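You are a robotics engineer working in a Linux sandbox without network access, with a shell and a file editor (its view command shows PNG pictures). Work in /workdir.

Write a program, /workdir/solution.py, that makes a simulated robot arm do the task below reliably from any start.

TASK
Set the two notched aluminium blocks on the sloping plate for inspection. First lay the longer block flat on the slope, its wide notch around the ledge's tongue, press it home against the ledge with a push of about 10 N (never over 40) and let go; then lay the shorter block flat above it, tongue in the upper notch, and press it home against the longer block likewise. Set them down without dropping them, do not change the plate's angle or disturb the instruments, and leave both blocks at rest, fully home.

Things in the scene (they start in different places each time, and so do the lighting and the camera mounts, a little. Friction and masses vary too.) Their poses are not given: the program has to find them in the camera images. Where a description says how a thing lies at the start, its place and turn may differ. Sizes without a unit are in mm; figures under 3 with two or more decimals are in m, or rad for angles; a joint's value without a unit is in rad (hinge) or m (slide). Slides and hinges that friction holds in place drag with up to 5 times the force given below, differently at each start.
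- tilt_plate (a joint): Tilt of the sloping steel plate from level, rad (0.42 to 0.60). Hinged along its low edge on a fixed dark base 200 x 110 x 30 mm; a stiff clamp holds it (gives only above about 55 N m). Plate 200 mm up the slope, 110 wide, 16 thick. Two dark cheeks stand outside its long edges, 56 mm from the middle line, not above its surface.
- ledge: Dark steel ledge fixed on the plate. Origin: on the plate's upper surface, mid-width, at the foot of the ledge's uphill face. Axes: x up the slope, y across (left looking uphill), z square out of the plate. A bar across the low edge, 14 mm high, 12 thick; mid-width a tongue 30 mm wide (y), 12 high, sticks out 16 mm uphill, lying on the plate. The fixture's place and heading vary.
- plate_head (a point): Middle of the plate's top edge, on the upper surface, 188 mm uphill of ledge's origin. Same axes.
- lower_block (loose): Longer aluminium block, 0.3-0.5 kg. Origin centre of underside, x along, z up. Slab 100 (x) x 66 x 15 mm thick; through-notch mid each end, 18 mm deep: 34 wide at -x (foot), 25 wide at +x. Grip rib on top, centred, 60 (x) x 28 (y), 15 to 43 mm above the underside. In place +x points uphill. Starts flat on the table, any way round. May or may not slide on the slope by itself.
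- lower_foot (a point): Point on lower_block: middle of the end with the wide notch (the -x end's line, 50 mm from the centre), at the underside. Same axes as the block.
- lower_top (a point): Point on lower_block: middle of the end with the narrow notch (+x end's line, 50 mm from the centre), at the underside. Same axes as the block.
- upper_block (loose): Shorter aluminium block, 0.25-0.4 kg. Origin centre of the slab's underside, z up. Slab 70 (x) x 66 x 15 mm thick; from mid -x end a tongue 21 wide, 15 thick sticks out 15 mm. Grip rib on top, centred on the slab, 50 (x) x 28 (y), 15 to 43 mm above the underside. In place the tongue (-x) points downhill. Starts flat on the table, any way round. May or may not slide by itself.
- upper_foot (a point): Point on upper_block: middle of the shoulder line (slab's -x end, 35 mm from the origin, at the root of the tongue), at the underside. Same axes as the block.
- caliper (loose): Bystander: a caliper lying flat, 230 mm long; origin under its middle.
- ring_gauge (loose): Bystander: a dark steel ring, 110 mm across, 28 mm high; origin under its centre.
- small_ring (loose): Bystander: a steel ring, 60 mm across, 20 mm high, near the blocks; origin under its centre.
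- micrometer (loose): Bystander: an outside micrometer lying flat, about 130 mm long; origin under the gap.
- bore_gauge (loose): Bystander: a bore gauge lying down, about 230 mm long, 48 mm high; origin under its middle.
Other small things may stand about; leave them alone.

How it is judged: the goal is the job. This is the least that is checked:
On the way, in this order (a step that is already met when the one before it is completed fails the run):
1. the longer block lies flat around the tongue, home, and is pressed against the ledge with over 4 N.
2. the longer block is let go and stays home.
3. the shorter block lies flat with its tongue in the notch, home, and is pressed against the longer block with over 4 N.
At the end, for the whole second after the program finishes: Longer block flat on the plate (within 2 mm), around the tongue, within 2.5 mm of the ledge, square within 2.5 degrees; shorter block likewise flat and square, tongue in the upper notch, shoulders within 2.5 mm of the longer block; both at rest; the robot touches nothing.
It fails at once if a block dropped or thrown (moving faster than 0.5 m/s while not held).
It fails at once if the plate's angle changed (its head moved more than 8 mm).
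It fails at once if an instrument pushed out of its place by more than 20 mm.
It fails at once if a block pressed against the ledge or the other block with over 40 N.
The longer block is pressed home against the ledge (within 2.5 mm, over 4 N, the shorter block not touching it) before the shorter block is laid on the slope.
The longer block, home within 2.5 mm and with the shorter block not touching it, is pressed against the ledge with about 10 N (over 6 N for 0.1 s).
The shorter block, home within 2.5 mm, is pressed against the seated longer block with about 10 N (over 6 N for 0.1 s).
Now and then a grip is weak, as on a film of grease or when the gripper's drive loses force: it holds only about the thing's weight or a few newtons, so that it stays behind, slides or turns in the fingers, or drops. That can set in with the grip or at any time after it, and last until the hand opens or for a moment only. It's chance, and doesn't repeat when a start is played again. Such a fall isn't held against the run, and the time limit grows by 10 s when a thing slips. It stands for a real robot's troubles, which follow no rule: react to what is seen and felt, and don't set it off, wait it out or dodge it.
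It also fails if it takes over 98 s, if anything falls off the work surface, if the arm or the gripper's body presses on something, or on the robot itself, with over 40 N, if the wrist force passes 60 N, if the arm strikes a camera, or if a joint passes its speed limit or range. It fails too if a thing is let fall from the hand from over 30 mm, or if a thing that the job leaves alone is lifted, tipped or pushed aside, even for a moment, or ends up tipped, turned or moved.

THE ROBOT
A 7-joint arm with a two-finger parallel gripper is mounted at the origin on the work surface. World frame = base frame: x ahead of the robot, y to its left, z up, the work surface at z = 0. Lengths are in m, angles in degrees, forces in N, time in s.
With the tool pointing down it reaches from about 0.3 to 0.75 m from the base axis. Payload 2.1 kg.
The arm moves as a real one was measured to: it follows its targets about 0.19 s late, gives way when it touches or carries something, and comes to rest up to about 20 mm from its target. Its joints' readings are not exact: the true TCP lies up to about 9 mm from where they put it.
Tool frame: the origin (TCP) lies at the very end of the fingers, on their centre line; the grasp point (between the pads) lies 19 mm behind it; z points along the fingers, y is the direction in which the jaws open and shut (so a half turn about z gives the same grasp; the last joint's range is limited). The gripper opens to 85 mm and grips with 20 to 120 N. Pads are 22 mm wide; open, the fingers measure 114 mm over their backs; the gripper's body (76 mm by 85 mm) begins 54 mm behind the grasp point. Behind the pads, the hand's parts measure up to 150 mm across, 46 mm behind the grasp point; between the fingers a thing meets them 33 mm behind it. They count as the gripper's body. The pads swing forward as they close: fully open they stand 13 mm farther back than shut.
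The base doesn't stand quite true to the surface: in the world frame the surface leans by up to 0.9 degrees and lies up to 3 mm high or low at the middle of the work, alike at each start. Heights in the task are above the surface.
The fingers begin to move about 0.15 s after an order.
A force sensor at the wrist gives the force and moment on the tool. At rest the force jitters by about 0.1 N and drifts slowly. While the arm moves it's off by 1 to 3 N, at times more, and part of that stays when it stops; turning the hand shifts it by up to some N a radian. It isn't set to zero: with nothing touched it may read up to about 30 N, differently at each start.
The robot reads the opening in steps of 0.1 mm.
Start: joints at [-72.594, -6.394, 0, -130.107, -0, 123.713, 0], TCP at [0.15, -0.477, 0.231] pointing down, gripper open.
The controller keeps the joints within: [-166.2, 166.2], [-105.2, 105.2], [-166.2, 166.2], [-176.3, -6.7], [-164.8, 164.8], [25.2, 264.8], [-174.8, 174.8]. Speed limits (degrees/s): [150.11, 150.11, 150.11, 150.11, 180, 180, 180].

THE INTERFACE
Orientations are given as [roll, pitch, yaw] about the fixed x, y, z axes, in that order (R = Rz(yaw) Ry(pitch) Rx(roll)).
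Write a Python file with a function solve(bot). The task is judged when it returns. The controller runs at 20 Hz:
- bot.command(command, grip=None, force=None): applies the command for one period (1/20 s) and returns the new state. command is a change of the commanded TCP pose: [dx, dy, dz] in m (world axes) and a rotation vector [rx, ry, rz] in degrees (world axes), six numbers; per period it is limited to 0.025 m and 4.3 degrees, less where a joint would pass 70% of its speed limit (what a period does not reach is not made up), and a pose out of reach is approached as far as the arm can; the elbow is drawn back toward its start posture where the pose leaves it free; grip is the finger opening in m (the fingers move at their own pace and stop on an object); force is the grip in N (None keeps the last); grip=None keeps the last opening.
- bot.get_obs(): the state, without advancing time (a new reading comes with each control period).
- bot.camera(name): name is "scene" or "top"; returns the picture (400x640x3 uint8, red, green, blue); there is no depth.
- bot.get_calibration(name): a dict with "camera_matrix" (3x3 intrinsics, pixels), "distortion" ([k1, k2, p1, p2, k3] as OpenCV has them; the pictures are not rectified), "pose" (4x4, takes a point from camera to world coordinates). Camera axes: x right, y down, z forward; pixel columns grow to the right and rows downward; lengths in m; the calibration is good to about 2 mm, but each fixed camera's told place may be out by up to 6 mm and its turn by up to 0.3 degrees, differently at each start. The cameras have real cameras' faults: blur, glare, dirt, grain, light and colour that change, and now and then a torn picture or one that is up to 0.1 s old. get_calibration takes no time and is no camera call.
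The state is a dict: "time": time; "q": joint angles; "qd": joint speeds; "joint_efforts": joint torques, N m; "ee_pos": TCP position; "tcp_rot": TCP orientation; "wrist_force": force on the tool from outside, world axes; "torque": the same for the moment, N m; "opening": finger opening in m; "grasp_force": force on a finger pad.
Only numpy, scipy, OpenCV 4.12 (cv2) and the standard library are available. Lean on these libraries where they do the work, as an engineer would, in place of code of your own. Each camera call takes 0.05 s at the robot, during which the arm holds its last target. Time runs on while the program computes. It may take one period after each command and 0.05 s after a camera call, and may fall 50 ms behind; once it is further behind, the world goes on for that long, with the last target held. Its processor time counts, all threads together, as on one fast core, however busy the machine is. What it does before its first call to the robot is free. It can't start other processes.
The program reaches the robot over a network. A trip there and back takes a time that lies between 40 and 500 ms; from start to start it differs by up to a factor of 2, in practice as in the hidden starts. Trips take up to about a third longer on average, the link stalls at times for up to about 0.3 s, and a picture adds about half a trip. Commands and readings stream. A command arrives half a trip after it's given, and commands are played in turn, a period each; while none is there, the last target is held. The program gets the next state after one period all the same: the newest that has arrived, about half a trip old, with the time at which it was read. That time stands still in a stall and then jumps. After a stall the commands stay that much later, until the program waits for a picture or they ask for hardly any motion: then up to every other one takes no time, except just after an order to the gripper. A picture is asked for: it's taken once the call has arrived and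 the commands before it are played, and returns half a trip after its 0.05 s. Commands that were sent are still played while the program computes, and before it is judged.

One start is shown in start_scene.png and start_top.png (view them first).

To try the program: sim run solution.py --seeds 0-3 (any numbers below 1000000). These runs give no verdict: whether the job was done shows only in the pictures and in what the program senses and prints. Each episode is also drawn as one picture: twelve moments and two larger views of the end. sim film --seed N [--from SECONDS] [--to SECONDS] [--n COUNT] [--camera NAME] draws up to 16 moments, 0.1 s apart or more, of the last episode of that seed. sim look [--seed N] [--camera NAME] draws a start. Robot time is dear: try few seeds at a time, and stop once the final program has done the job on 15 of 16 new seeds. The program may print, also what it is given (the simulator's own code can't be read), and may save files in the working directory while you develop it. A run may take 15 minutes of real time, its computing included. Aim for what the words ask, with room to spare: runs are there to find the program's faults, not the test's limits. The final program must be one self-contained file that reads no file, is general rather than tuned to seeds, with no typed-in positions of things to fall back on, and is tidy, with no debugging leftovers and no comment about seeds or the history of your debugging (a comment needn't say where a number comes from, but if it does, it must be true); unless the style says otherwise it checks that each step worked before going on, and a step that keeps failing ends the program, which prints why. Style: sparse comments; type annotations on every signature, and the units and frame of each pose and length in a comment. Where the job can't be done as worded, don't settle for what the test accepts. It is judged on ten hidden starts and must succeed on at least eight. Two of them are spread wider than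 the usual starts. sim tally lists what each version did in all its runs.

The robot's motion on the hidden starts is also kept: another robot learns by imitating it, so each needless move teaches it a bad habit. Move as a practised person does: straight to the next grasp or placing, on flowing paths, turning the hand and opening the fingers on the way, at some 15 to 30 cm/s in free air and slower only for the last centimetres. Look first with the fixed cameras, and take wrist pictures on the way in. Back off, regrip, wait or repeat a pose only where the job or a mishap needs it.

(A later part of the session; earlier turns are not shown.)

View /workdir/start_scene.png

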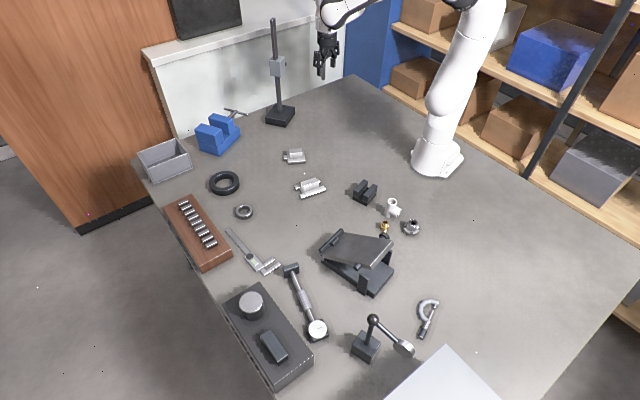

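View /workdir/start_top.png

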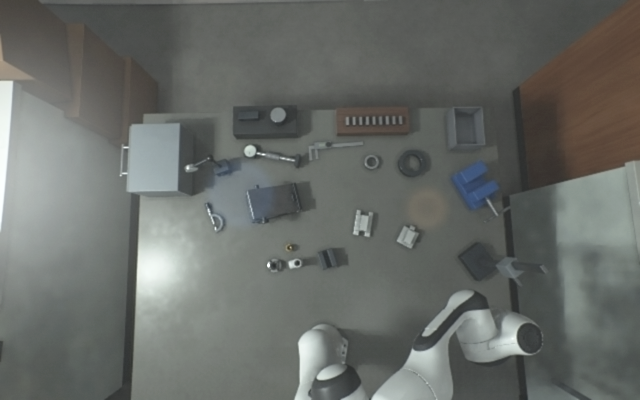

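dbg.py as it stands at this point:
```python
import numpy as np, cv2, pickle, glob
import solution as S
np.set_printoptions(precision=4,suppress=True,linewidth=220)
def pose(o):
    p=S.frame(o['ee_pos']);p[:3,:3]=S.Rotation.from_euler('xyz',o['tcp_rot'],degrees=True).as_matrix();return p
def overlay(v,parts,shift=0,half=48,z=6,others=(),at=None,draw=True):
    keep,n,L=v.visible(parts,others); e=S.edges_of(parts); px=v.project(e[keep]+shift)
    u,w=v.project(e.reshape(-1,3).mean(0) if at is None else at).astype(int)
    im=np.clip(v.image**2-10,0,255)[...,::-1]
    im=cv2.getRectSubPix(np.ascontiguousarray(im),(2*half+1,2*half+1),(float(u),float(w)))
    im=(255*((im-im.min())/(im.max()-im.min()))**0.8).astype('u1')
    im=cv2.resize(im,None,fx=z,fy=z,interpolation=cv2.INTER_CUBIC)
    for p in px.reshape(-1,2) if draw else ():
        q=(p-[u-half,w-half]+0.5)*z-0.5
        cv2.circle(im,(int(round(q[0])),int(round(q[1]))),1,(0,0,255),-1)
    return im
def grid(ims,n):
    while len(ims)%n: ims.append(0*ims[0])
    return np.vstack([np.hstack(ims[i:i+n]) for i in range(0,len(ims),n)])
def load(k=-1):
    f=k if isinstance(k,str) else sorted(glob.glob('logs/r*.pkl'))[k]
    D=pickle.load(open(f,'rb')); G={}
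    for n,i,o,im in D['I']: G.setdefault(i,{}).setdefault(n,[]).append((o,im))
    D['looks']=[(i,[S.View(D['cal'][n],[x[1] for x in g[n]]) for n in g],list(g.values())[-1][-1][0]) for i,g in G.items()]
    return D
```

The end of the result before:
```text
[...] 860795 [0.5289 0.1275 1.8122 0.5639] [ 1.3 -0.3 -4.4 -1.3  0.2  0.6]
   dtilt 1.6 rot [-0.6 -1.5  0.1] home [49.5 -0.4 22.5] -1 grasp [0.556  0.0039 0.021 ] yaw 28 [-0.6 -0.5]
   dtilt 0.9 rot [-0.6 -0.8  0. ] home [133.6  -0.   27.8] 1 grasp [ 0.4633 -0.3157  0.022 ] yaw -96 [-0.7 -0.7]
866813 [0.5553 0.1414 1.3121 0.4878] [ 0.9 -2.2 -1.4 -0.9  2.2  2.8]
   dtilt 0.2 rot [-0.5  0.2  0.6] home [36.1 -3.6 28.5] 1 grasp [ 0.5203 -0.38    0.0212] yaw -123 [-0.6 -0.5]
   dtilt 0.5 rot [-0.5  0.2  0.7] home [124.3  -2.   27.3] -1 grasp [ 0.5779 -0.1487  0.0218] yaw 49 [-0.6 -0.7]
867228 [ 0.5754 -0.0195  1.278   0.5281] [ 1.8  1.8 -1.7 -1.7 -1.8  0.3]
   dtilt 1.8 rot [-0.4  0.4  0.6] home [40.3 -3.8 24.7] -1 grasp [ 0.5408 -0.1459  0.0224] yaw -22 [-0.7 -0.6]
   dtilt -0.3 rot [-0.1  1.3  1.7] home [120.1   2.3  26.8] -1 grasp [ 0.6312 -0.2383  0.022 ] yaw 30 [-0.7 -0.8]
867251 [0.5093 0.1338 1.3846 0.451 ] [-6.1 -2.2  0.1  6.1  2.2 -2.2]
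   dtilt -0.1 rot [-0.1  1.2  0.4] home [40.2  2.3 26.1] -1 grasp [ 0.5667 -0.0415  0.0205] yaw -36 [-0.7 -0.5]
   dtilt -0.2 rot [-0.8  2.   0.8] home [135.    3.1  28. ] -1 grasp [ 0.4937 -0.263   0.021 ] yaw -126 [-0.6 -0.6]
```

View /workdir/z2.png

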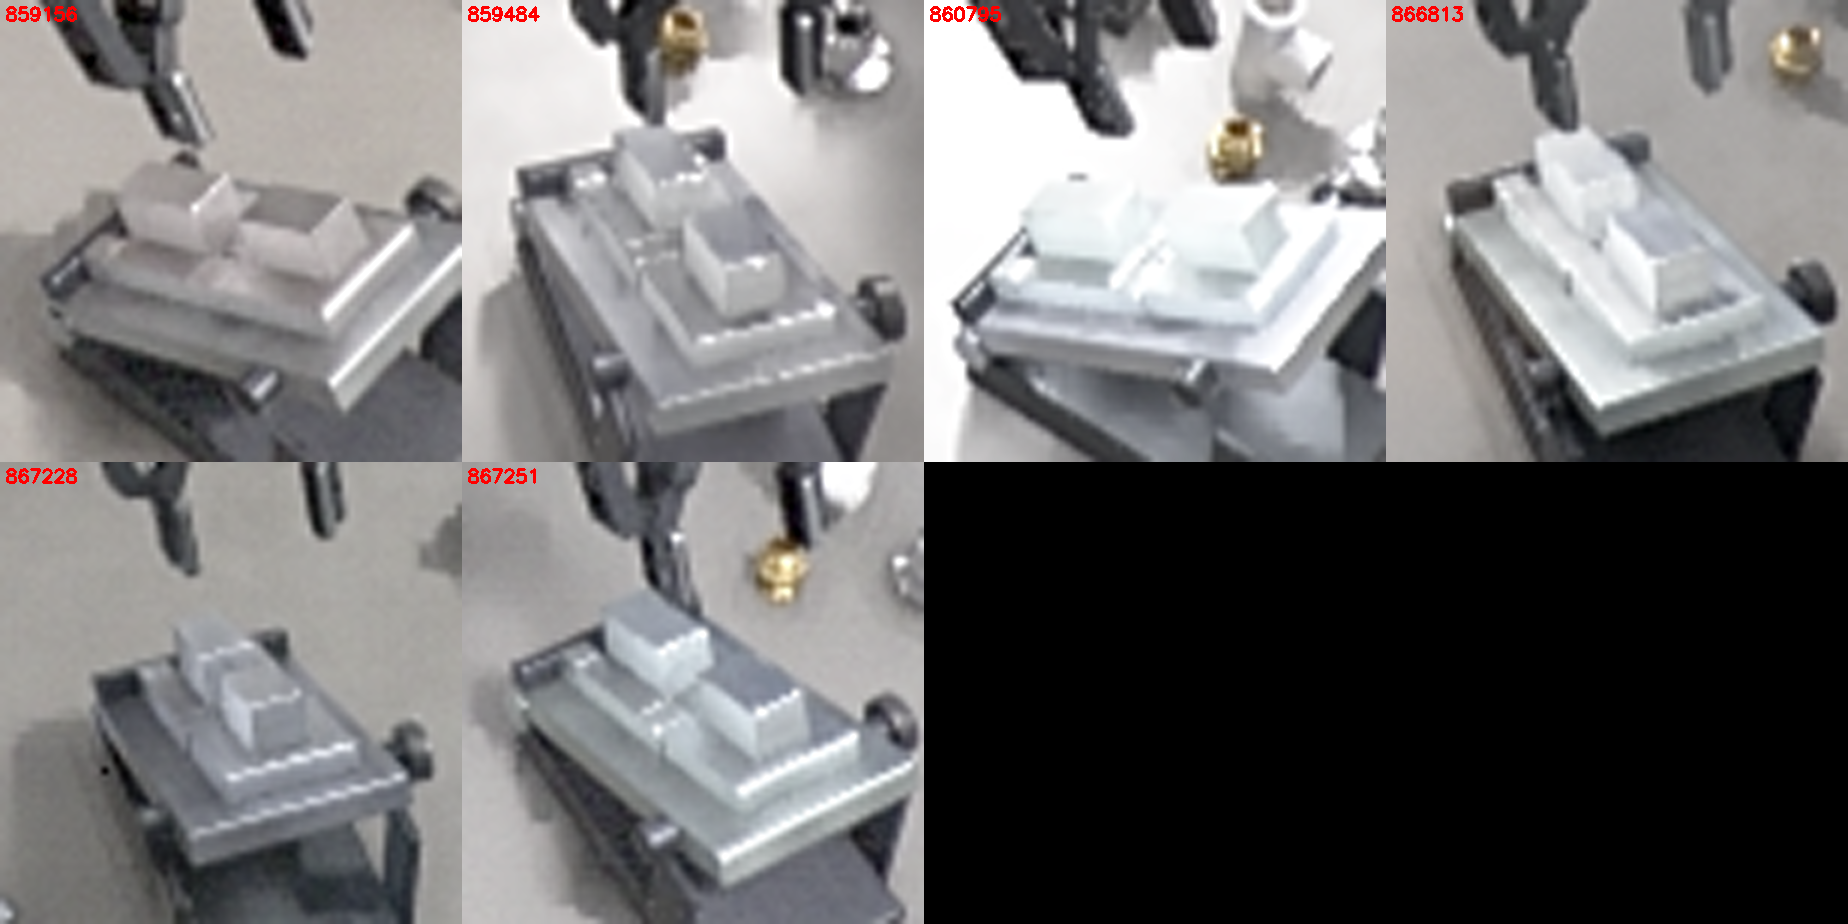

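```bash
cd /workdir; cat > s6.py <<'E'
from dbg import *
D=load('logs/r179921867228.pkl'); fx=S.Fit(*D['N'][0][2][0]); sl=S.fixture_parts(fx.params)[0][1]; looks={i:(V,o) for i,V,o in D['looks']}
seen=[n for n in D['N'] if n[1]=='seen']; ims=[]
for k in (1,3,6,14,15):
    n=seen[k];V,o=looks[n[0]]; p=n[2][0][0]; B=S.LONGER if p[0]<.11 else S.SHORTER
    for d in (0,1): ims.append(overlay(V[0],[(B.solid,sl@S.on_table(p))],fx.shifts[0],half=27,z=8,others=[(S.HAND,pose(o))],at=S.apply(sl,np.array([p[0],0,.02])),draw=d))
D=load('logs/r179921859484.pkl'); f=S.Fit(*D['N'][0][2][1]); print(f)
for v,s in zip(D['looks'][0][1],f.shifts): ims.append(overlay(v,[(S.LONGER.solid,S.on_table(f.params))],s,half=27,z=8))
cv2.imwrite('z2.png',grid(ims,4))
E
python3 s6.py; python3 show.py logs/r179921867228.pkl 14 64
```

View /workdir/z2.png

View /workdir/z1.png

```text
Fit(params=array([ 0.4546, -0.1893,  1.5546]), shifts=array([[ 0.0035,  0.0006, -0.0017],
       [-0.0035, -0.0006,  0.0004]]), scores=array([0.6446, 0.382 ]))
```

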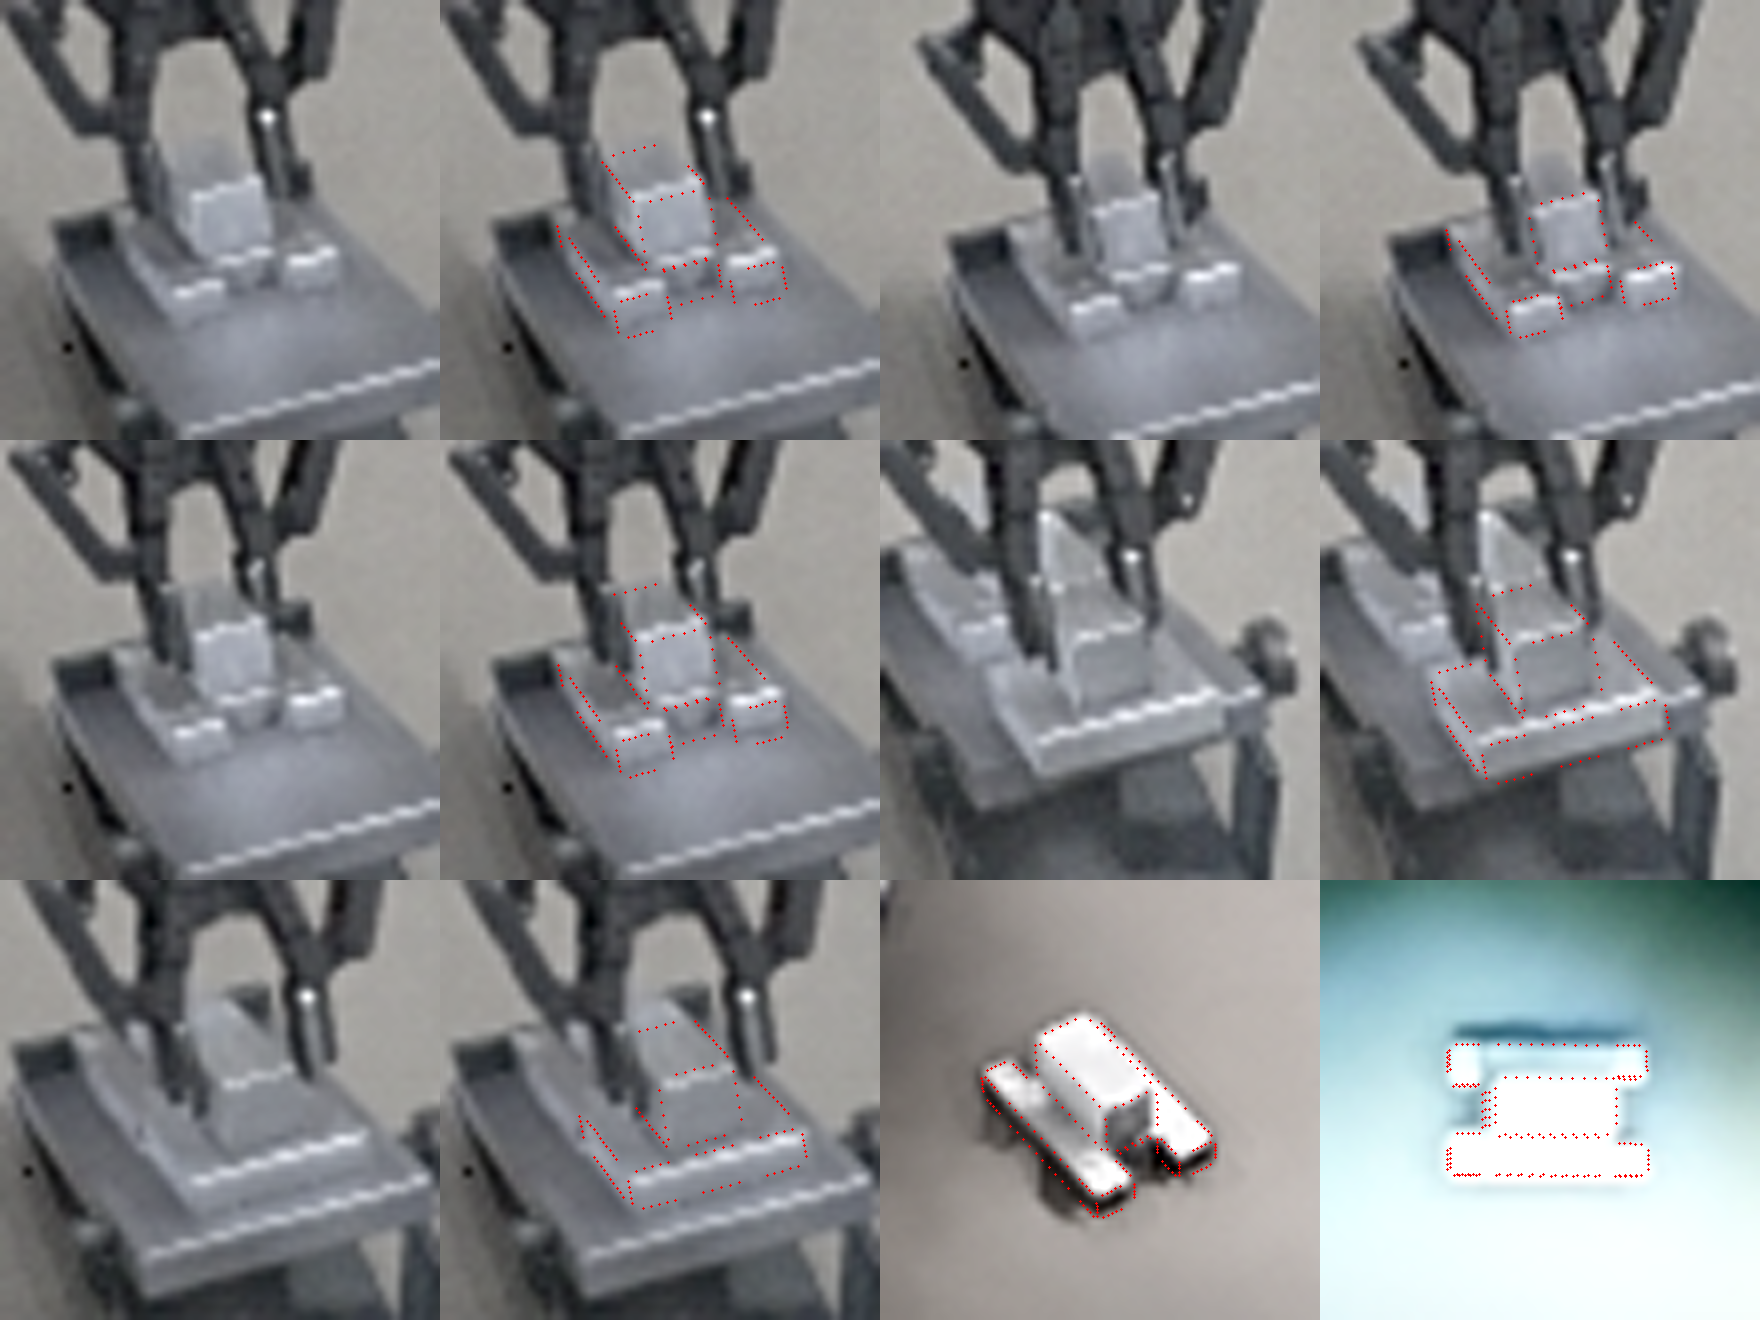

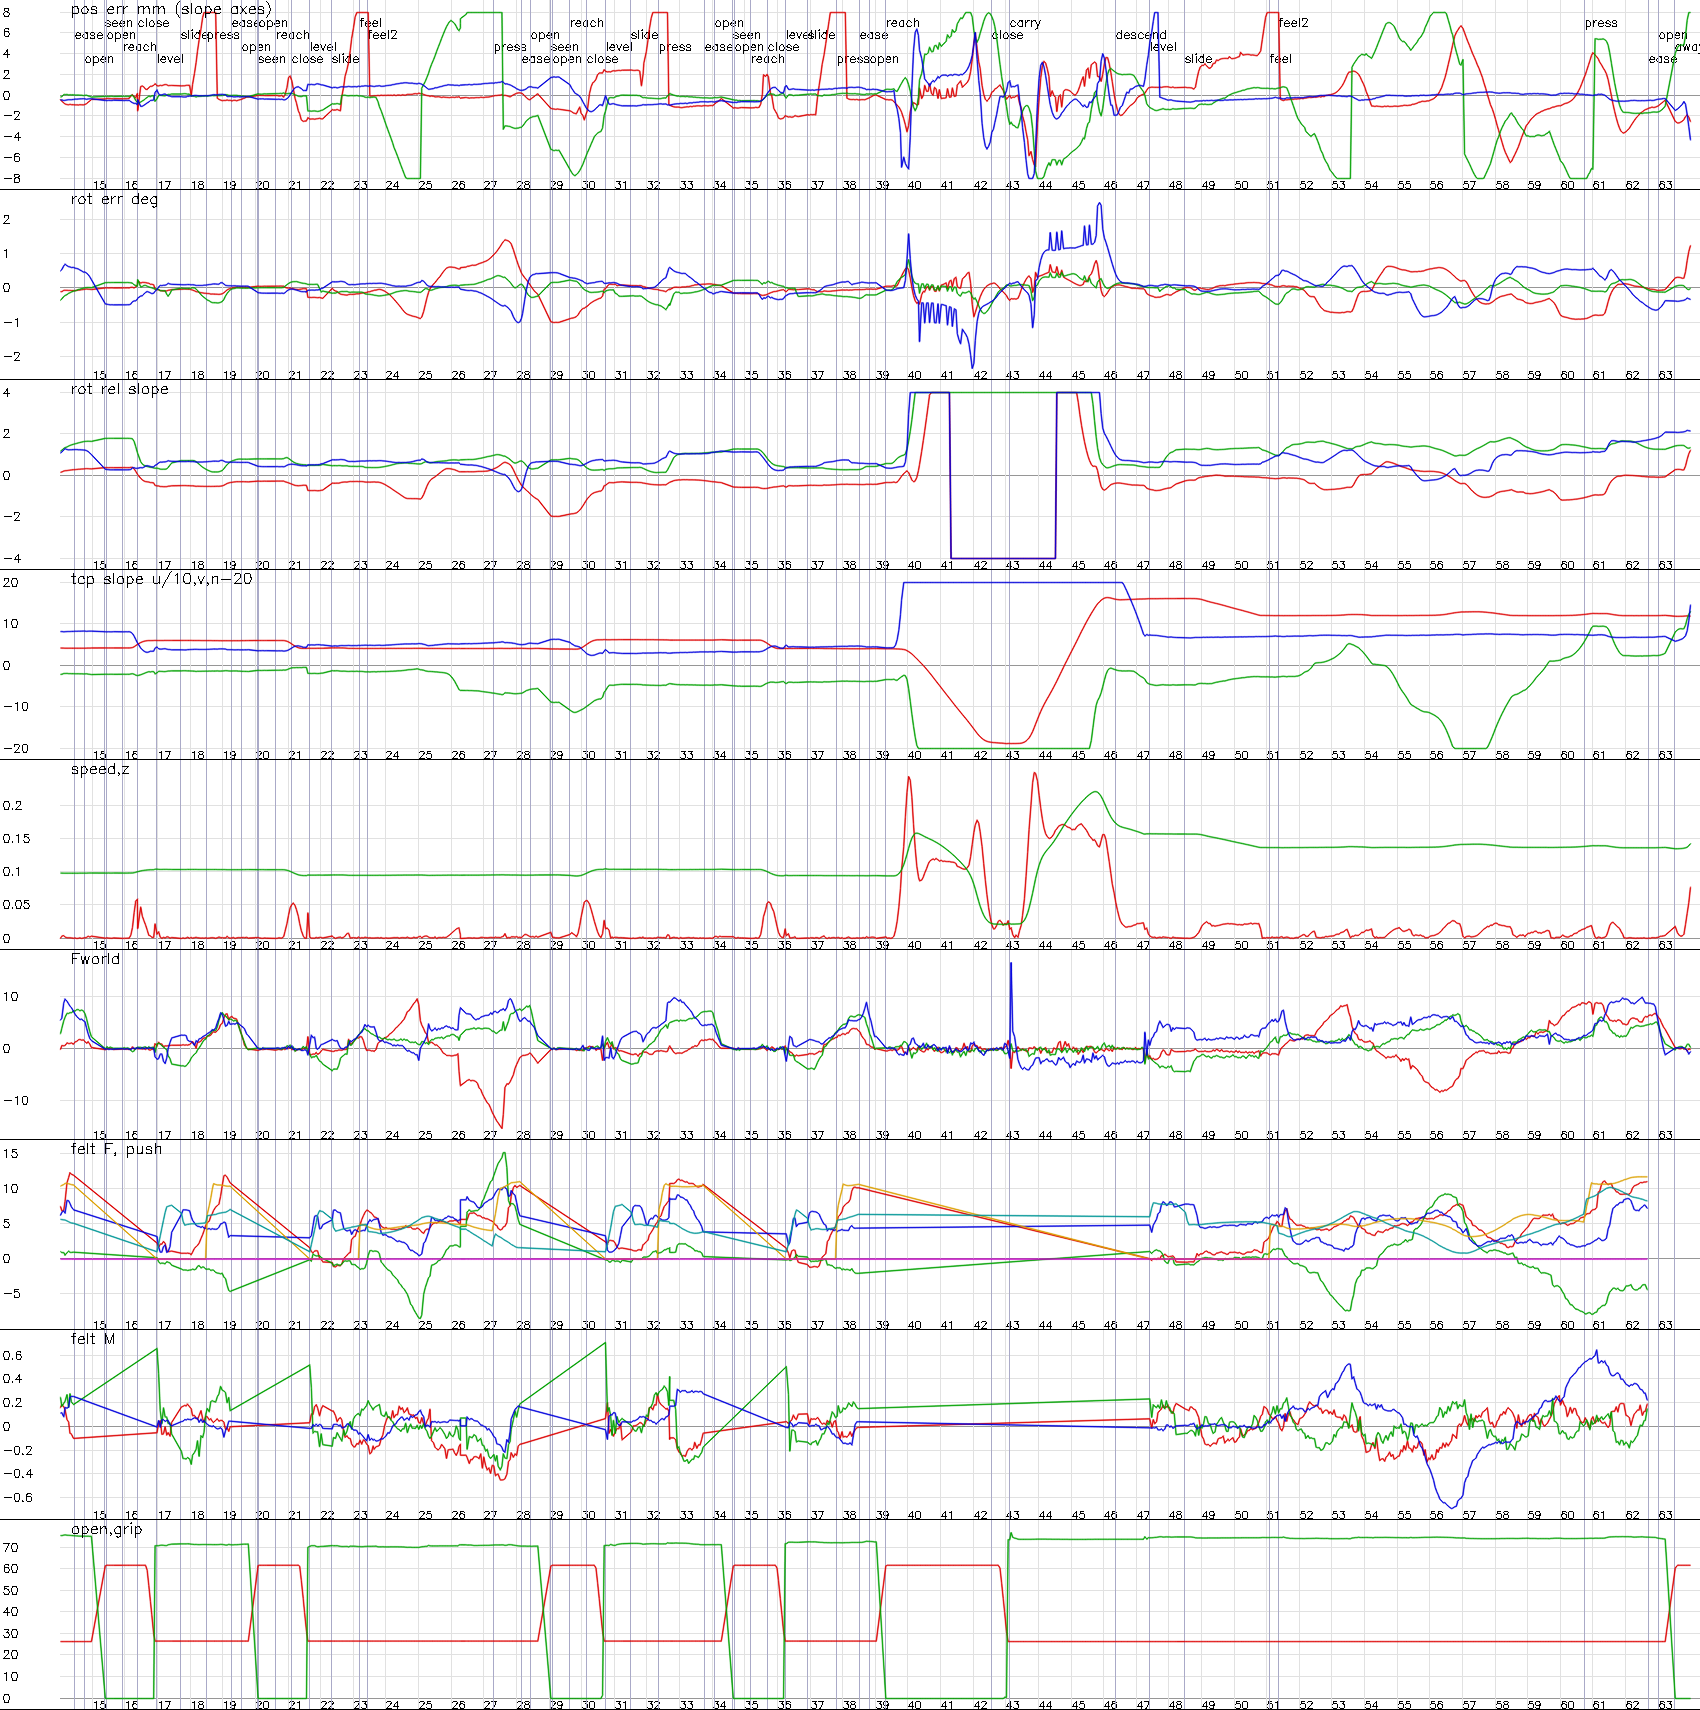

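```bash
cd /workdir; cat > mkset.py <<'E'
from dbg import *
C=[]
for f in sorted(glob.glob('logs/r*.pkl'))[1:]:
    D=load(f)
    if not any(n[1]=='away' for n in D['N']): continue
    fx=S.find_fixture(D['looks'][0][1]); sl=S.fixture_parts(fx.params)[0][1]; looks={i:(V,o) for i,V,o in D['looks']}
    H=np.linalg.inv(S.GRASPS[0]); cs=[n[0] for n in D['N'] if n[1]=='carry']
    if len(cs)!=2: continue
    walls=[n for n in D['N'] if n[1]=='walls']
    for B,a,b in (('LONGER',cs[0],cs[1]),('SHORTER',cs[1],1e9)):
        seen=[n for n in D['N'] if n[1]=='seen' and a<n[0]<b]; home=getattr(S,B).home
        P=[pose(looks[n[0]][1]) for n in seen]; loc=[((p@H)[:3,3]-sl[:3,3])@sl[:3,:3] for p in P]
        v0=seen[1][2][1][1]-walls[0][2][1] if walls and B=='LONGER' else np.nan
        for j,n in enumerate(seen):
            t=np.array([home,v0])+((loc[0]-loc[1])[:2] if j==0 else 0)
            V=looks[n[0]][0][0]; V.layers={}; R=D['looks'][0][1][0]; R.layers={}
            C.append(dict(f=f[-10:-4],V=V,R=R,fx=fx,sl=sl,B=B,P=P[j],t=t,j=j,dv=(loc[0]-loc[1])[1] if j==0 else 0,open=looks[n[0]][1]['opening']))
pickle.dump(C,open('held.pkl','wb'));print(len(C))
E
OMP_NUM_THREADS=1 python3 mkset.py
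cat > t12.py <<'E'
from dbg import *
import time,sys
C=pickle.load(open('held.pkl','rb'))
def cast(solid,pose,eye,rays):
    o=(eye-pose[:3,3])@pose[:3,:3]; d=rays@pose[:3,:3]
    a,b=(solid.lo-o)/d[:,None],(solid.hi-o)/d[:,None]
    en=np.minimum(a,b); near=en.max(2); near[near>np.maximum(a,b).min(2)]=np.inf
    k=near.argmin(1); i=np.arange(len(d)); t=near[i,k]
    return t,k,en[i,k].argmax(1),o+d*np.where(np.isfinite(t),t,0)[:,None]
def fit(c,near,rad=.003,blur=.7,band=3,SS=3,split=1,dil=2,dbg=0,useref=1,lin=1,power=2):
    v=c['V'];B=getattr(S,c['B']);sl=c['sl'];sh=c['fx'].shifts[0]
    P=S.moved(sl@S.frame((*near,0)),sh); px=v.project(S.apply(P,B.solid.corners)); lo=np.floor(px.min(0))-5; n=(np.ceil(px.max(0))+6-lo).astype(int)
    g=np.moveaxis(np.indices(n[::-1]*SS)[::-1],0,-1); pix=(g+.5)/SS-.5+lo
    xy=cv2.undistortPoints(pix.reshape(-1,1,2),v.matrix,v.distortion)[:,0]; rays=np.c_[xy,np.ones(len(xy))]@v.inverse[:3,:3]
    t,k,ax,p=cast(B.solid,P,v.eye,rays); hit=np.isfinite(t)
    oth=[(S.HAND,S.moved(c['P'],sh-S.ARM_OFFSET))]+([(S.LONGER.solid,S.moved(sl@S.frame((.05,0,0)),sh))] if B is S.SHORTER else [])
    hid=np.any([cast(s,T,v.eye,rays)[0]<t for s,T in oth],0)
    rib=k==len(B.solid.lo)-1; F=[]
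    for part in ((hit&rib,hit&~rib) if split else (hit,)):
        F+=[part&(ax==a) for a in range(3)]
    eye=(v.eye-P[:3,3])@P[:3,:3]; sg=np.sign(eye)
    out=np.array([B.solid.distance(p[hit]-2e-4*np.eye(3)[ax[hit]]*sg+rad*sg[a]*np.eye(3)[a])>0 for a in range(3)]).T
    for a in range(3):
        m=np.zeros(len(t),bool); m[hit]=out[:,(a+1)%3]&out[:,(a+2)%3]; F.append(m)
    F.append(~hit)
    down=lambda m:cv2.GaussianBlur(cv2.resize(m.reshape(n[::-1]*SS).astype('f4'),tuple(n),interpolation=cv2.INTER_AREA),(0,0),blur)
    F=np.dstack([down(m) for m in F]); bg=F[...,-1]
    use=(cv2.dilate((bg<.5).astype('u1'),cv2.getStructuringElement(2,(2*band+1,)*2))>0)&(cv2.dilate((down(hid)>.5).astype('u1'),np.ones((2*dil+1,)*2,'u1'))==0)
    q=np.argwhere(use)[:,::-1]; A=F[use]; z=(q-q.mean(0))/20
    if lin: A=np.c_[A,z*A[:,-1:],z*(1-A[:,-1:])]
    if lin>1: A=np.c_[A,np.c_[z**2,z.prod(1)]*A[:,9:10]]
    U,s,_=np.linalg.svd(A,full_matrices=False); U=U[:,s>1e-2]
    G=np.array([(a,b) for a in np.arange(-.024,.0241,.001) for b in np.arange(-.012,.0121,.00075)])
    d=v.project(P[:3,3]+G@sl[:3,:2].T)-v.project(P[:3,3]); m=((q+lo)[None]+d[:,None]).astype('f4')
    gray=lambda w:cv2.GaussianBlur(w.image.mean(2),(0,0),.6)
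    Y=cv2.remap(gray(v),m,None,cv2.INTER_CUBIC); var=Y.var(1); Y=Y-(Y@U)@U.T
    if useref:
        R=cv2.remap(gray(c['R']),m,None,cv2.INTER_CUBIC)*bg[use]; R=R-(R@U)@U.T
        Y=Y-R*np.clip((Y*R).sum(1)/((R*R).sum(1)+1e-6),0,1.3)[:,None]
    e=(np.abs(Y)**power).mean(1)/var**(power/2); b=e.argmin(); far=np.abs(G[:,0]-G[b,0])>.008
    if dbg:
        ims=[]
        for val in (cv2.remap(gray(v),m[b:b+1],None,cv2.INTER_CUBIC)[0],):
            for w in (val,val-Y[b]):
                im=np.zeros((60,60));im[q[:,1],q[:,0]]=(w-val.min())/np.ptp(val)*255; ims.append(cv2.resize(im.clip(0,255).astype('u1'),None,fx=3,fy=3,interpolation=0))
        return ims
    return near+G[b],e[b],e[far].min()/e[b]
def ev(name,**k):
    rng=np.random.default_rng(0);t0=time.time();E=[]
    for c in C:
        t=np.nan_to_num(c['t']); p,e,r=fit(c,np.array([t[0],c['dv']])+rng.normal(0,.003,2),**k); E.append([(p[0]-t[0])*1e3,(p[1]-c['dv'])*1e3,e,r,(p[1]-c['t'][1])*1e3])
    E=np.array(E); print(name,k,'mean',E[:,:2].mean(0).round(1),'sd',E[:,:2].std(0).round(1),'u range',np.sort(E[:,0])[[0,1,2,-3,-2,-1]].round(0),'vtrue',E[np.isfinite(E[:,4]),4].round(1),'e',np.percentile(E[:,2],[50,100]).round(2),'r',np.sort(E[:,3])[[0,3,30]].round(2),'%.2fs'%((time.time()-t0)/len(C)),flush=True); return E
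if __name__=='__main__':
    E=ev(''); print(E[:,0].round(0).astype(int))
    for k in (dict(useref=0),dict(lin=0),dict(split=0),dict(band=2),dict(band=4),dict(rad=.002),dict(blur=1.),dict(dil=1),dict(power=1)): ev('',**k)
    cv2.imwrite('z1.png',grid(sum([fit(c,np.nan_to_num(c['t']),dbg=1) for c in C[::2]],[]),10))
E
OMP_NUM_THREADS=1 python3 t12.py
```

View /workdir/z1.png

```text
68
 {} mean [-3.2  1.4] sd [10.5  4.2] u range [-20. -19. -19.  22.  22.  24.] vtrue [ 4.7  0.2 -0.5  0.4 -0.1  0.2  2.1  2. ] e [0.11 0.33] r [1.   1.01 1.13] 0.10s
[ -9   0  -1  -5  -2  -4  -2   0  -1   0   0  -1 -13 -11   3  -4 -14 -16  22  -3  -4  -3  -2  -2  -3  -3  -2  -3  -1   0  -1  -1  -3   0  -1 -10 -10 -12  17  24   8  11   3  19  22  -9  21  -7 -19 -19 -19 -18 -16   9
 -19 -17  -4   6 -19 -16 -20 -19  -4  -2  -2  -1  -1  -2]
 {'useref': 0} mean [ 1.1 -1.1] sd [9.2 4.4] u range [-14. -14. -14.  22.  22.  29.] vtrue [-1.3 -2.1 -1.2 -0.3 -0.9 -1.3 -3.2 -8.5] e [0.17 0.38] r [1.   1.01 1.12] 0.08s
 {'lin': 0} mean [-2.8  1.8] sd [12.7  4.7] u range [-26. -21. -19.  24.  25.  28.] vtrue [-1.3 -1.3  0.3  1.2 -0.1  1.   2.8  2.8] e [0.17 0.5 ] r [1.   1.01 1.14] 0.09s
 {'split': 0} mean [-5.1  2.1] sd [10.1  4.4] u range [-19. -18. -18.  19.  24.  28.] vtrue [5.5 4.7 1.8 1.9 0.6 0.2 2.1 2. ] e [0.14 0.37] r [1.   1.02 1.16] 0.15s
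 {'band': 2} mean [-3.1  0.7] sd [9.1 3.9] u range [-21. -20. -20.  19.  21.  22.] vtrue [ 1.7  0.2 -0.5  0.4 -0.1  0.2  0.6 -4. ] e [0.11 0.32] r [1.   1.02 1.15] 0.12s
 {'band': 4} mean [-2.7  1.5] sd [11.2  4.4] u range [-21. -20. -19.  24.  25.  28.] vtrue [ 4.7 -0.6  1.8  2.7 -0.1  0.2  2.1  2. ] e [0.11 0.32] r [1.01 1.02 1.12] 0.17s
 {'rad': 0.002} mean [-3.6  1.5] sd [10.6  4.3] u range [-19. -19. -19.  22.  22.  24.] vtrue [ 4.7  0.2  1.8  1.9 -0.1  0.2  2.1  2. ] e [0.11 0.33] r [1.   1.01 1.13] 0.16s
 {'blur': 1.0} mean [-3.4  1.6] sd [11.5  4.6] u range [-21. -20. -20.  22.  22.  28.] vtrue [ 5.5 -0.6  1.8  2.7 -0.9 -0.5  2.1  2. ] e [0.11 0.32] r [1.   1.01 1.11] 0.14s
 {'dil': 1} mean [-3.3  1.3] sd [9.9 4.4] u range [-20. -19. -19.  22.  22.  24.] vtrue [ 4.7  0.2 -0.5  0.4 -0.1 -0.5  2.1  2. ] e [0.12 0.36] r [1.01 1.03 1.11] 0.22s
 {'power': 1} mean [-2.9  0.9] sd [11.3  4.5] u range [-20. -20. -20.  22.  25.  28.] vtrue [ 1.   0.2  1.8  0.4 -0.1 -0.5  2.1  2.8] e [0.26 0.43] r [1.   1.01 1.06] 0.16s
```

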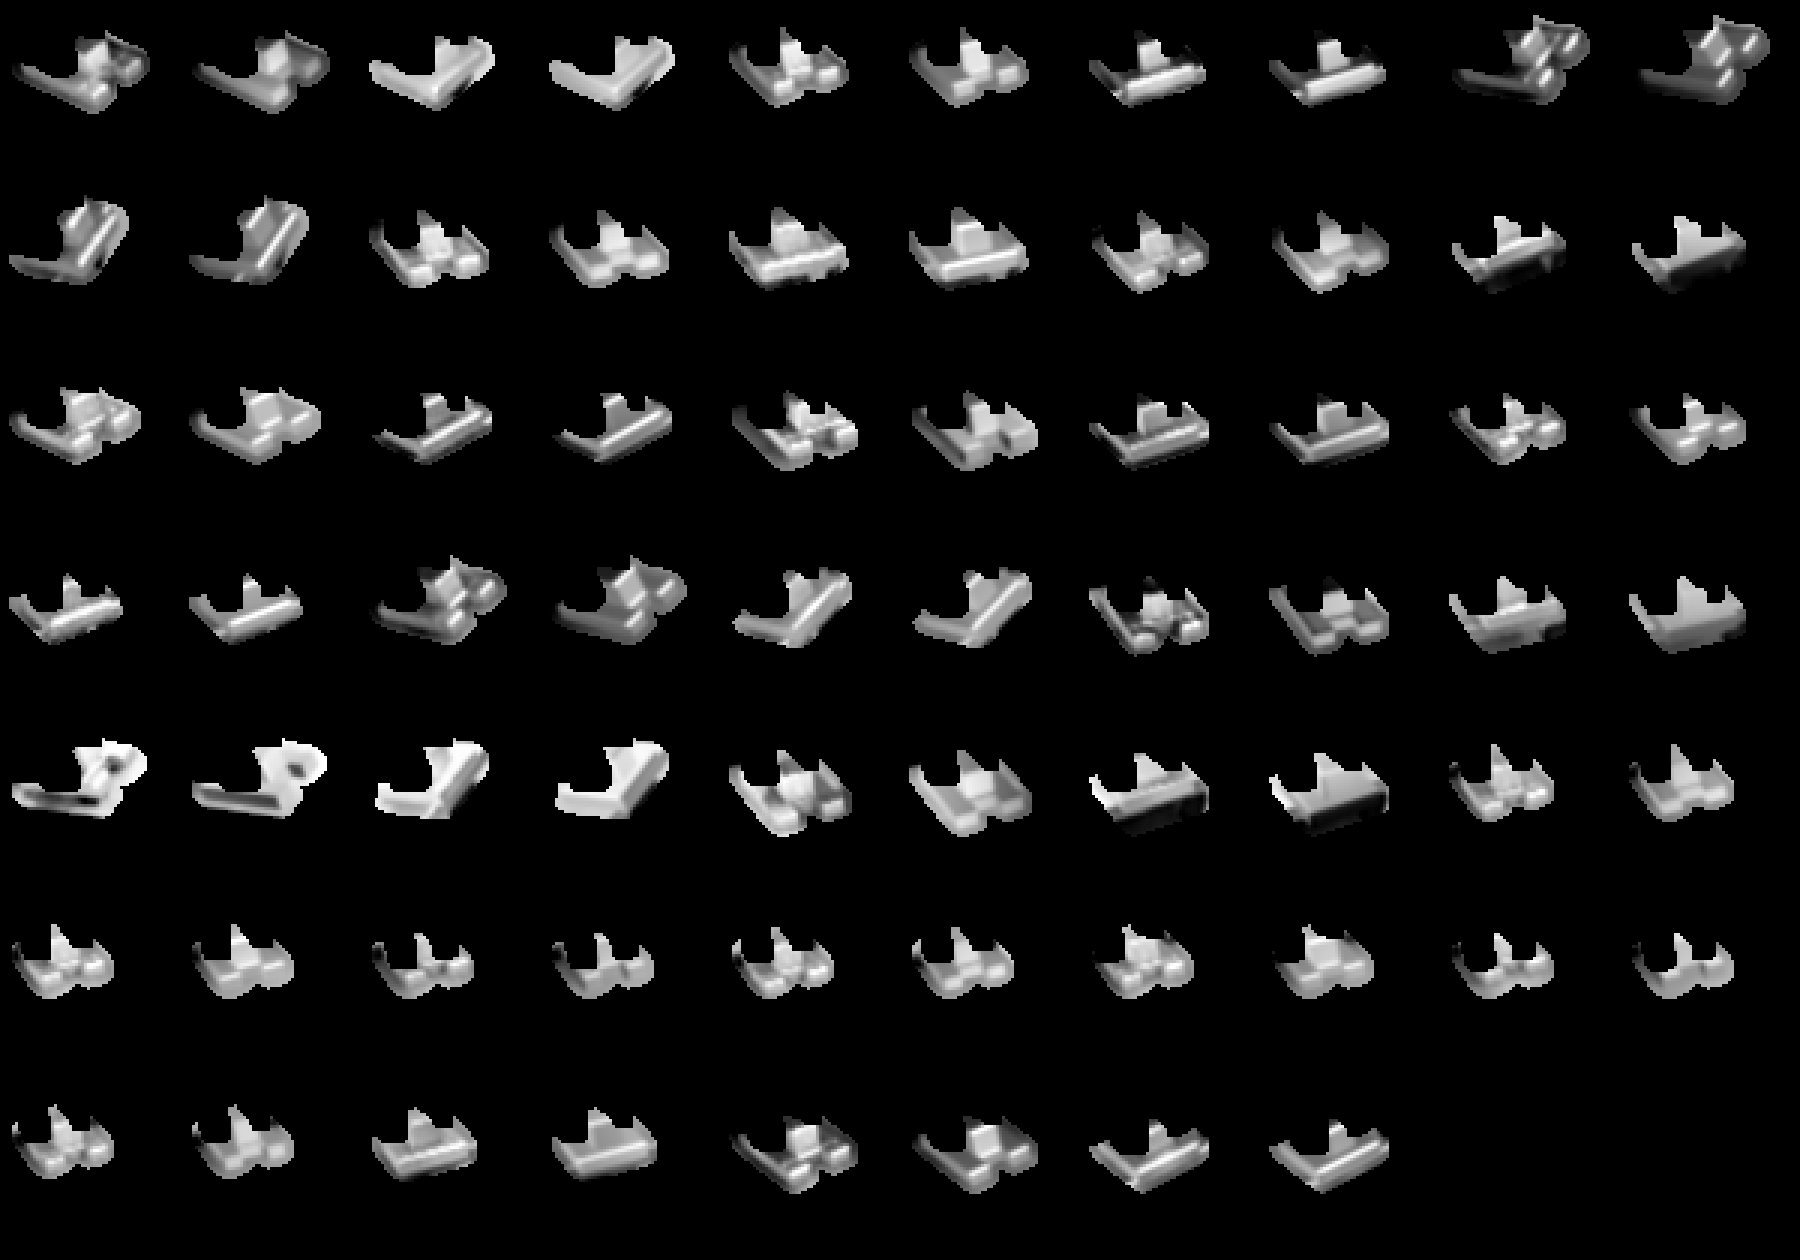

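```bash
cd /workdir; cat > t13.py <<'E'
from dbg import *
from t12 import cast,C
import time
def render(c,near,rad=.003,SS=3,dil=1):
    v=c['V'];B=getattr(S,c['B']);sl=c['sl'];sh=c['fx'].shifts[0]
    P=S.moved(sl@S.frame((*near,0)),sh); px=v.project(S.apply(P,B.solid.corners)); lo=np.floor(px.min(0))-4; n=(np.ceil(px.max(0))+5-lo).astype(int)
    g=np.moveaxis(np.indices(n[::-1]*SS)[::-1],0,-1); pix=(g+.5)/SS-.5+lo
    xy=cv2.undistortPoints(pix.reshape(-1,1,2),v.matrix,v.distortion)[:,0]; rays=np.c_[xy,np.ones(len(xy))]@v.inverse[:3,:3]
    t,k,ax,p=cast(B.solid,P,v.eye,rays); hit=np.isfinite(t)
    oth=[(S.HAND,S.moved(c['P'],sh-S.ARM_OFFSET))]+([(S.LONGER.solid,S.moved(sl@S.frame((.05,0,0)),sh))] if B is S.SHORTER else [])
    hid=np.any([cast(s,T,v.eye,rays)[0]<t for s,T in oth],0)
    F=[hit&(ax==a) for a in range(3)]
    eye=(v.eye-P[:3,3])@P[:3,:3]; sg=np.sign(eye)
    out=np.array([B.solid.distance(p[hit]-2e-4*np.eye(3)[ax[hit]]*sg+rad*sg[a]*np.eye(3)[a])>0 for a in range(3)]).T
    for a in range(3):
        m=np.zeros(len(t),bool); m[hit]=out[:,(a+1)%3]&out[:,(a+2)%3]; F.append(m)
    down=lambda m:cv2.GaussianBlur(cv2.resize(m.reshape(n[::-1]*SS).astype('f4'),tuple(n),interpolation=cv2.INTER_AREA),(0,0),.8)
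    use=cv2.dilate((down(hid)>.5).astype('u1'),np.ones((2*dil+1,)*2,'u1'))==0
    return np.dstack([down(m) for m in F]),use,lo,P
def field(v,cf):
    gx,gy=[g.mean(2) for g in v.gradients]; s=1/np.sqrt(gx*gx+gy*gy+max(cf,2.5*v.noise)**2); return np.dstack([gx*s,gy*s])
def grad(F): return np.stack([np.gradient(F,axis=1),np.gradient(F,axis=0)],2)
co=[]
for c in C:
    F,use,lo,P=render(c,np.array([c['t'][0]-.002,c['dv']+.001])); G=grad(F); q=np.argwhere(use)[:,::-1]+lo.astype(int)
    y=np.dstack([g.mean(2) for g in c['V'].gradients])[q[:,1],q[:,0]]
    co.append(np.linalg.lstsq(G[use].reshape(-1,6),y.ravel(),rcond=None)[0])
co=np.array(co);print(co.mean(0).round(2),co.std(0).round(2))
rng=np.random.default_rng(0); pre=[]
for c in C:
    near=np.array([c['t'][0],c['dv']])+rng.normal(0,.003,2); pre.append((near,*render(c,near)))
def ev(w,cf):
    E=[]
    for c,(near,F,use,lo,P) in zip(C,pre):
        v=c['V']; T=grad(F@np.array(w)); use=use&(np.abs(T).sum(2)>.02); q=np.argwhere(use)[:,::-1]; T=T[use]
        G=np.array([(a,b) for a in np.arange(-.024,.0241,.001) for b in np.arange(-.012,.0121,.00075)])
        d=v.project(P[:3,3]+G@c['sl'][:3,:2].T)-v.project(P[:3,3]); m=((q+lo)[None]+d[:,None]).astype('f4')
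        s=np.einsum('snk,nk->s',cv2.remap(field(v,cf),m,None,cv2.INTER_CUBIC),T)/np.linalg.norm(T,axis=1).sum(); b=s.argmax(); p=near+G[b]
        E.append([(p[0]-c['t'][0])*1e3,(p[1]-c['dv'])*1e3,s[b],s[np.abs(G[:,0]-G[b,0])>.010].max()/s[b],(p[1]-c['t'][1])*1e3])
    E=np.array(E); print(w,cf,'mean',E[:,:2].mean(0).round(1),'sd',E[:,:2].std(0).round(1),'u range',np.sort(E[:,0])[[0,1,2,-3,-2,-1]].round(0),'vtrue',E[np.isfinite(E[:,4]),4].round(1),'s',np.percentile(E[:,2],[0,50]).round(2),'r',np.sort(E[:,3])[[30,-3,-1]].round(2),flush=True); return E
for cf in (.15,.4,1):
    for w in ((co.mean(0)/co.mean(0)[0]).round(1).tolist(),[1,.7,.2,0,0,0],[1,.7,.2,0,1,0],[1,.7,0,0,2,0],[1,1,0,0,0,0]): E=ev(w,cf)
E
OMP_NUM_THREADS=1 python3 t13.py
```

```text
[ 1.47  0.99  0.31  0.62  2.71 -0.08] [0.69 0.68 0.65 0.63 1.   0.73]
[1.0, 0.699999988079071, 0.20000000298023224, 0.4000000059604645, 1.7999999523162842, -0.10000000149011612] 0.15 mean [-3.2  2.1] sd [2. 2.] u range [-9. -8. -7.  0.  1.  2.] vtrue [ 1.7  2.4  0.3  1.2  0.6  0.2 -0.9  0.5] s [0.48 0.68] r [0.49 0.81 0.95]
[1, 0.7, 0.2, 0, 0, 0] 0.15 mean [-10.7   4.1] sd [4.9 1.7] u range [-19. -18. -18.  -6.  -5.  17.] vtrue [4.  5.4 2.5 2.7 2.9 3.2 2.1 2.8] s [0.5  0.72] r [0.68 0.88 0.95]
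[1, 0.7, 0.2, 0, 1, 0] 0.15 mean [-5.  3.] sd [3.8 1.8] u range [-11. -10.  -9.   0.   1.  20.] vtrue [3.2 3.9 1.  1.9 1.4 1.7 0.6 1.3] s [0.46 0.68] r [0.62 0.87 0.94]
[1, 0.7, 0, 0, 2, 0] 0.15 mean [-3.5  2.7] sd [2. 2.] u range [-10.  -8.  -7.   0.   1.   2.] vtrue [ 3.2  3.9  0.3  1.2  0.6  1.  -0.2  1.3] s [0.47 0.69] r [0.49 0.81 0.97]
[1, 1, 0, 0, 0, 0] 0.15 mean [-10.5   4.5] sd [4.8 1.7] u range [-19. -17. -17.  -6.  -5.  17.] vtrue [5.5 6.9 3.3 3.4 2.9 3.2 2.1 3.5] s [0.46 0.72] r [0.7  0.88 0.93]
[1.0, 0.699999988079071, 0.20000000298023224, 0.4000000059604645, 1.7999999523162842, -0.10000000149011612] 0.4 mean [-2.7  1.9] sd [3.3 1.9] u range [-9. -8. -6.  2.  2. 20.] vtrue [ 1.7  1.7  0.3  1.2  0.6  0.2 -0.9  0.5] s [0.4 0.6] r [0.49 0.78 0.97]
[1, 0.7, 0.2, 0, 0, 0] 0.4 mean [-10.4   4.1] sd [5.  1.7] u range [-19. -18. -18.  -5.  -4.  17.] vtrue [4.  4.7 2.5 3.4 2.9 3.2 2.1 2.8] s [0.41 0.62] r [0.69 0.86 0.92]
[1, 0.7, 0.2, 0, 1, 0] 0.4 mean [-4.8  3. ] sd [3.7 1.8] u range [-11. -10.  -9.   0.   1.  19.] vtrue [3.2 3.2 1.  1.9 1.4 1.7 0.6 1.3] s [0.39 0.6 ] r [0.6  0.87 0.92]
[1, 0.7, 0, 0, 2, 0] 0.4 mean [-3.   2.5] sd [3.4 1.9] u range [-10.  -8.  -7.   1.   2.  20.] vtrue [ 2.5  2.4  0.3  1.2  0.6  1.  -0.2  1.3] s [0.39 0.62] r [0.46 0.78 0.96]
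[1, 1, 0, 0, 0, 0] 0.4 mean [-10.3   4.5] sd [5.  1.7] u range [-19. -18. -18.  -5.  -5.  17.] vtrue [5.5 6.9 3.3 3.4 2.9 3.2 2.1 3.5] s [0.39 0.62] r [0.73 0.87 0.9 ]
[1.0, 0.699999988079071, 0.20000000298023224, 0.4000000059604645, 1.7999999523162842, -0.10000000149011612] 1 mean [-2.4  1.9] sd [3.3 1.9] u range [-10.  -8.  -6.   2.   2.  20.] vtrue [ 1.   1.7  0.3  0.4  0.6  0.2 -0.9  0.5] s [0.25 0.39] r [0.44 0.78 0.87]
[1, 0.7, 0.2, 0, 0, 0] 1 mean [-10.3   4. ] sd [5.3 1.7] u range [-19. -18. -18.  -4.  -4.  18.] vtrue [4.  3.9 2.5 3.4 2.9 3.2 1.3 3.5] s [0.27 0.4 ] r [0.69 0.86 0.89]
[1, 0.7, 0.2, 0, 1, 0] 1 mean [-4.4  2.9] sd [3.8 1.8] u range [-12. -10.  -9.   0.   1.  19.] vtrue [2.5 3.2 1.  1.9 1.4 1.  0.6 1.3] s [0.25 0.4 ] r [0.57 0.87 0.88]
[1, 0.7, 0, 0, 2, 0] 1 mean [-2.8  2.5] sd [3.4 1.8] u range [-10.  -9.  -6.   1.   2.  20.] vtrue [ 1.7  1.7  0.3  1.2  0.6  1.  -0.2  1.3] s [0.25 0.41] r [0.44 0.78 0.88]
[1, 1, 0, 0, 0, 0] 1 mean [-10.1   4.3] sd [5.  1.7] u range [-19. -18. -18.  -5.  -4.  18.] vtrue [4.7 6.2 3.3 3.4 2.9 3.2 2.1 3.5] s [0.26 0.4 ] r [0.68 0.88 0.91]
```

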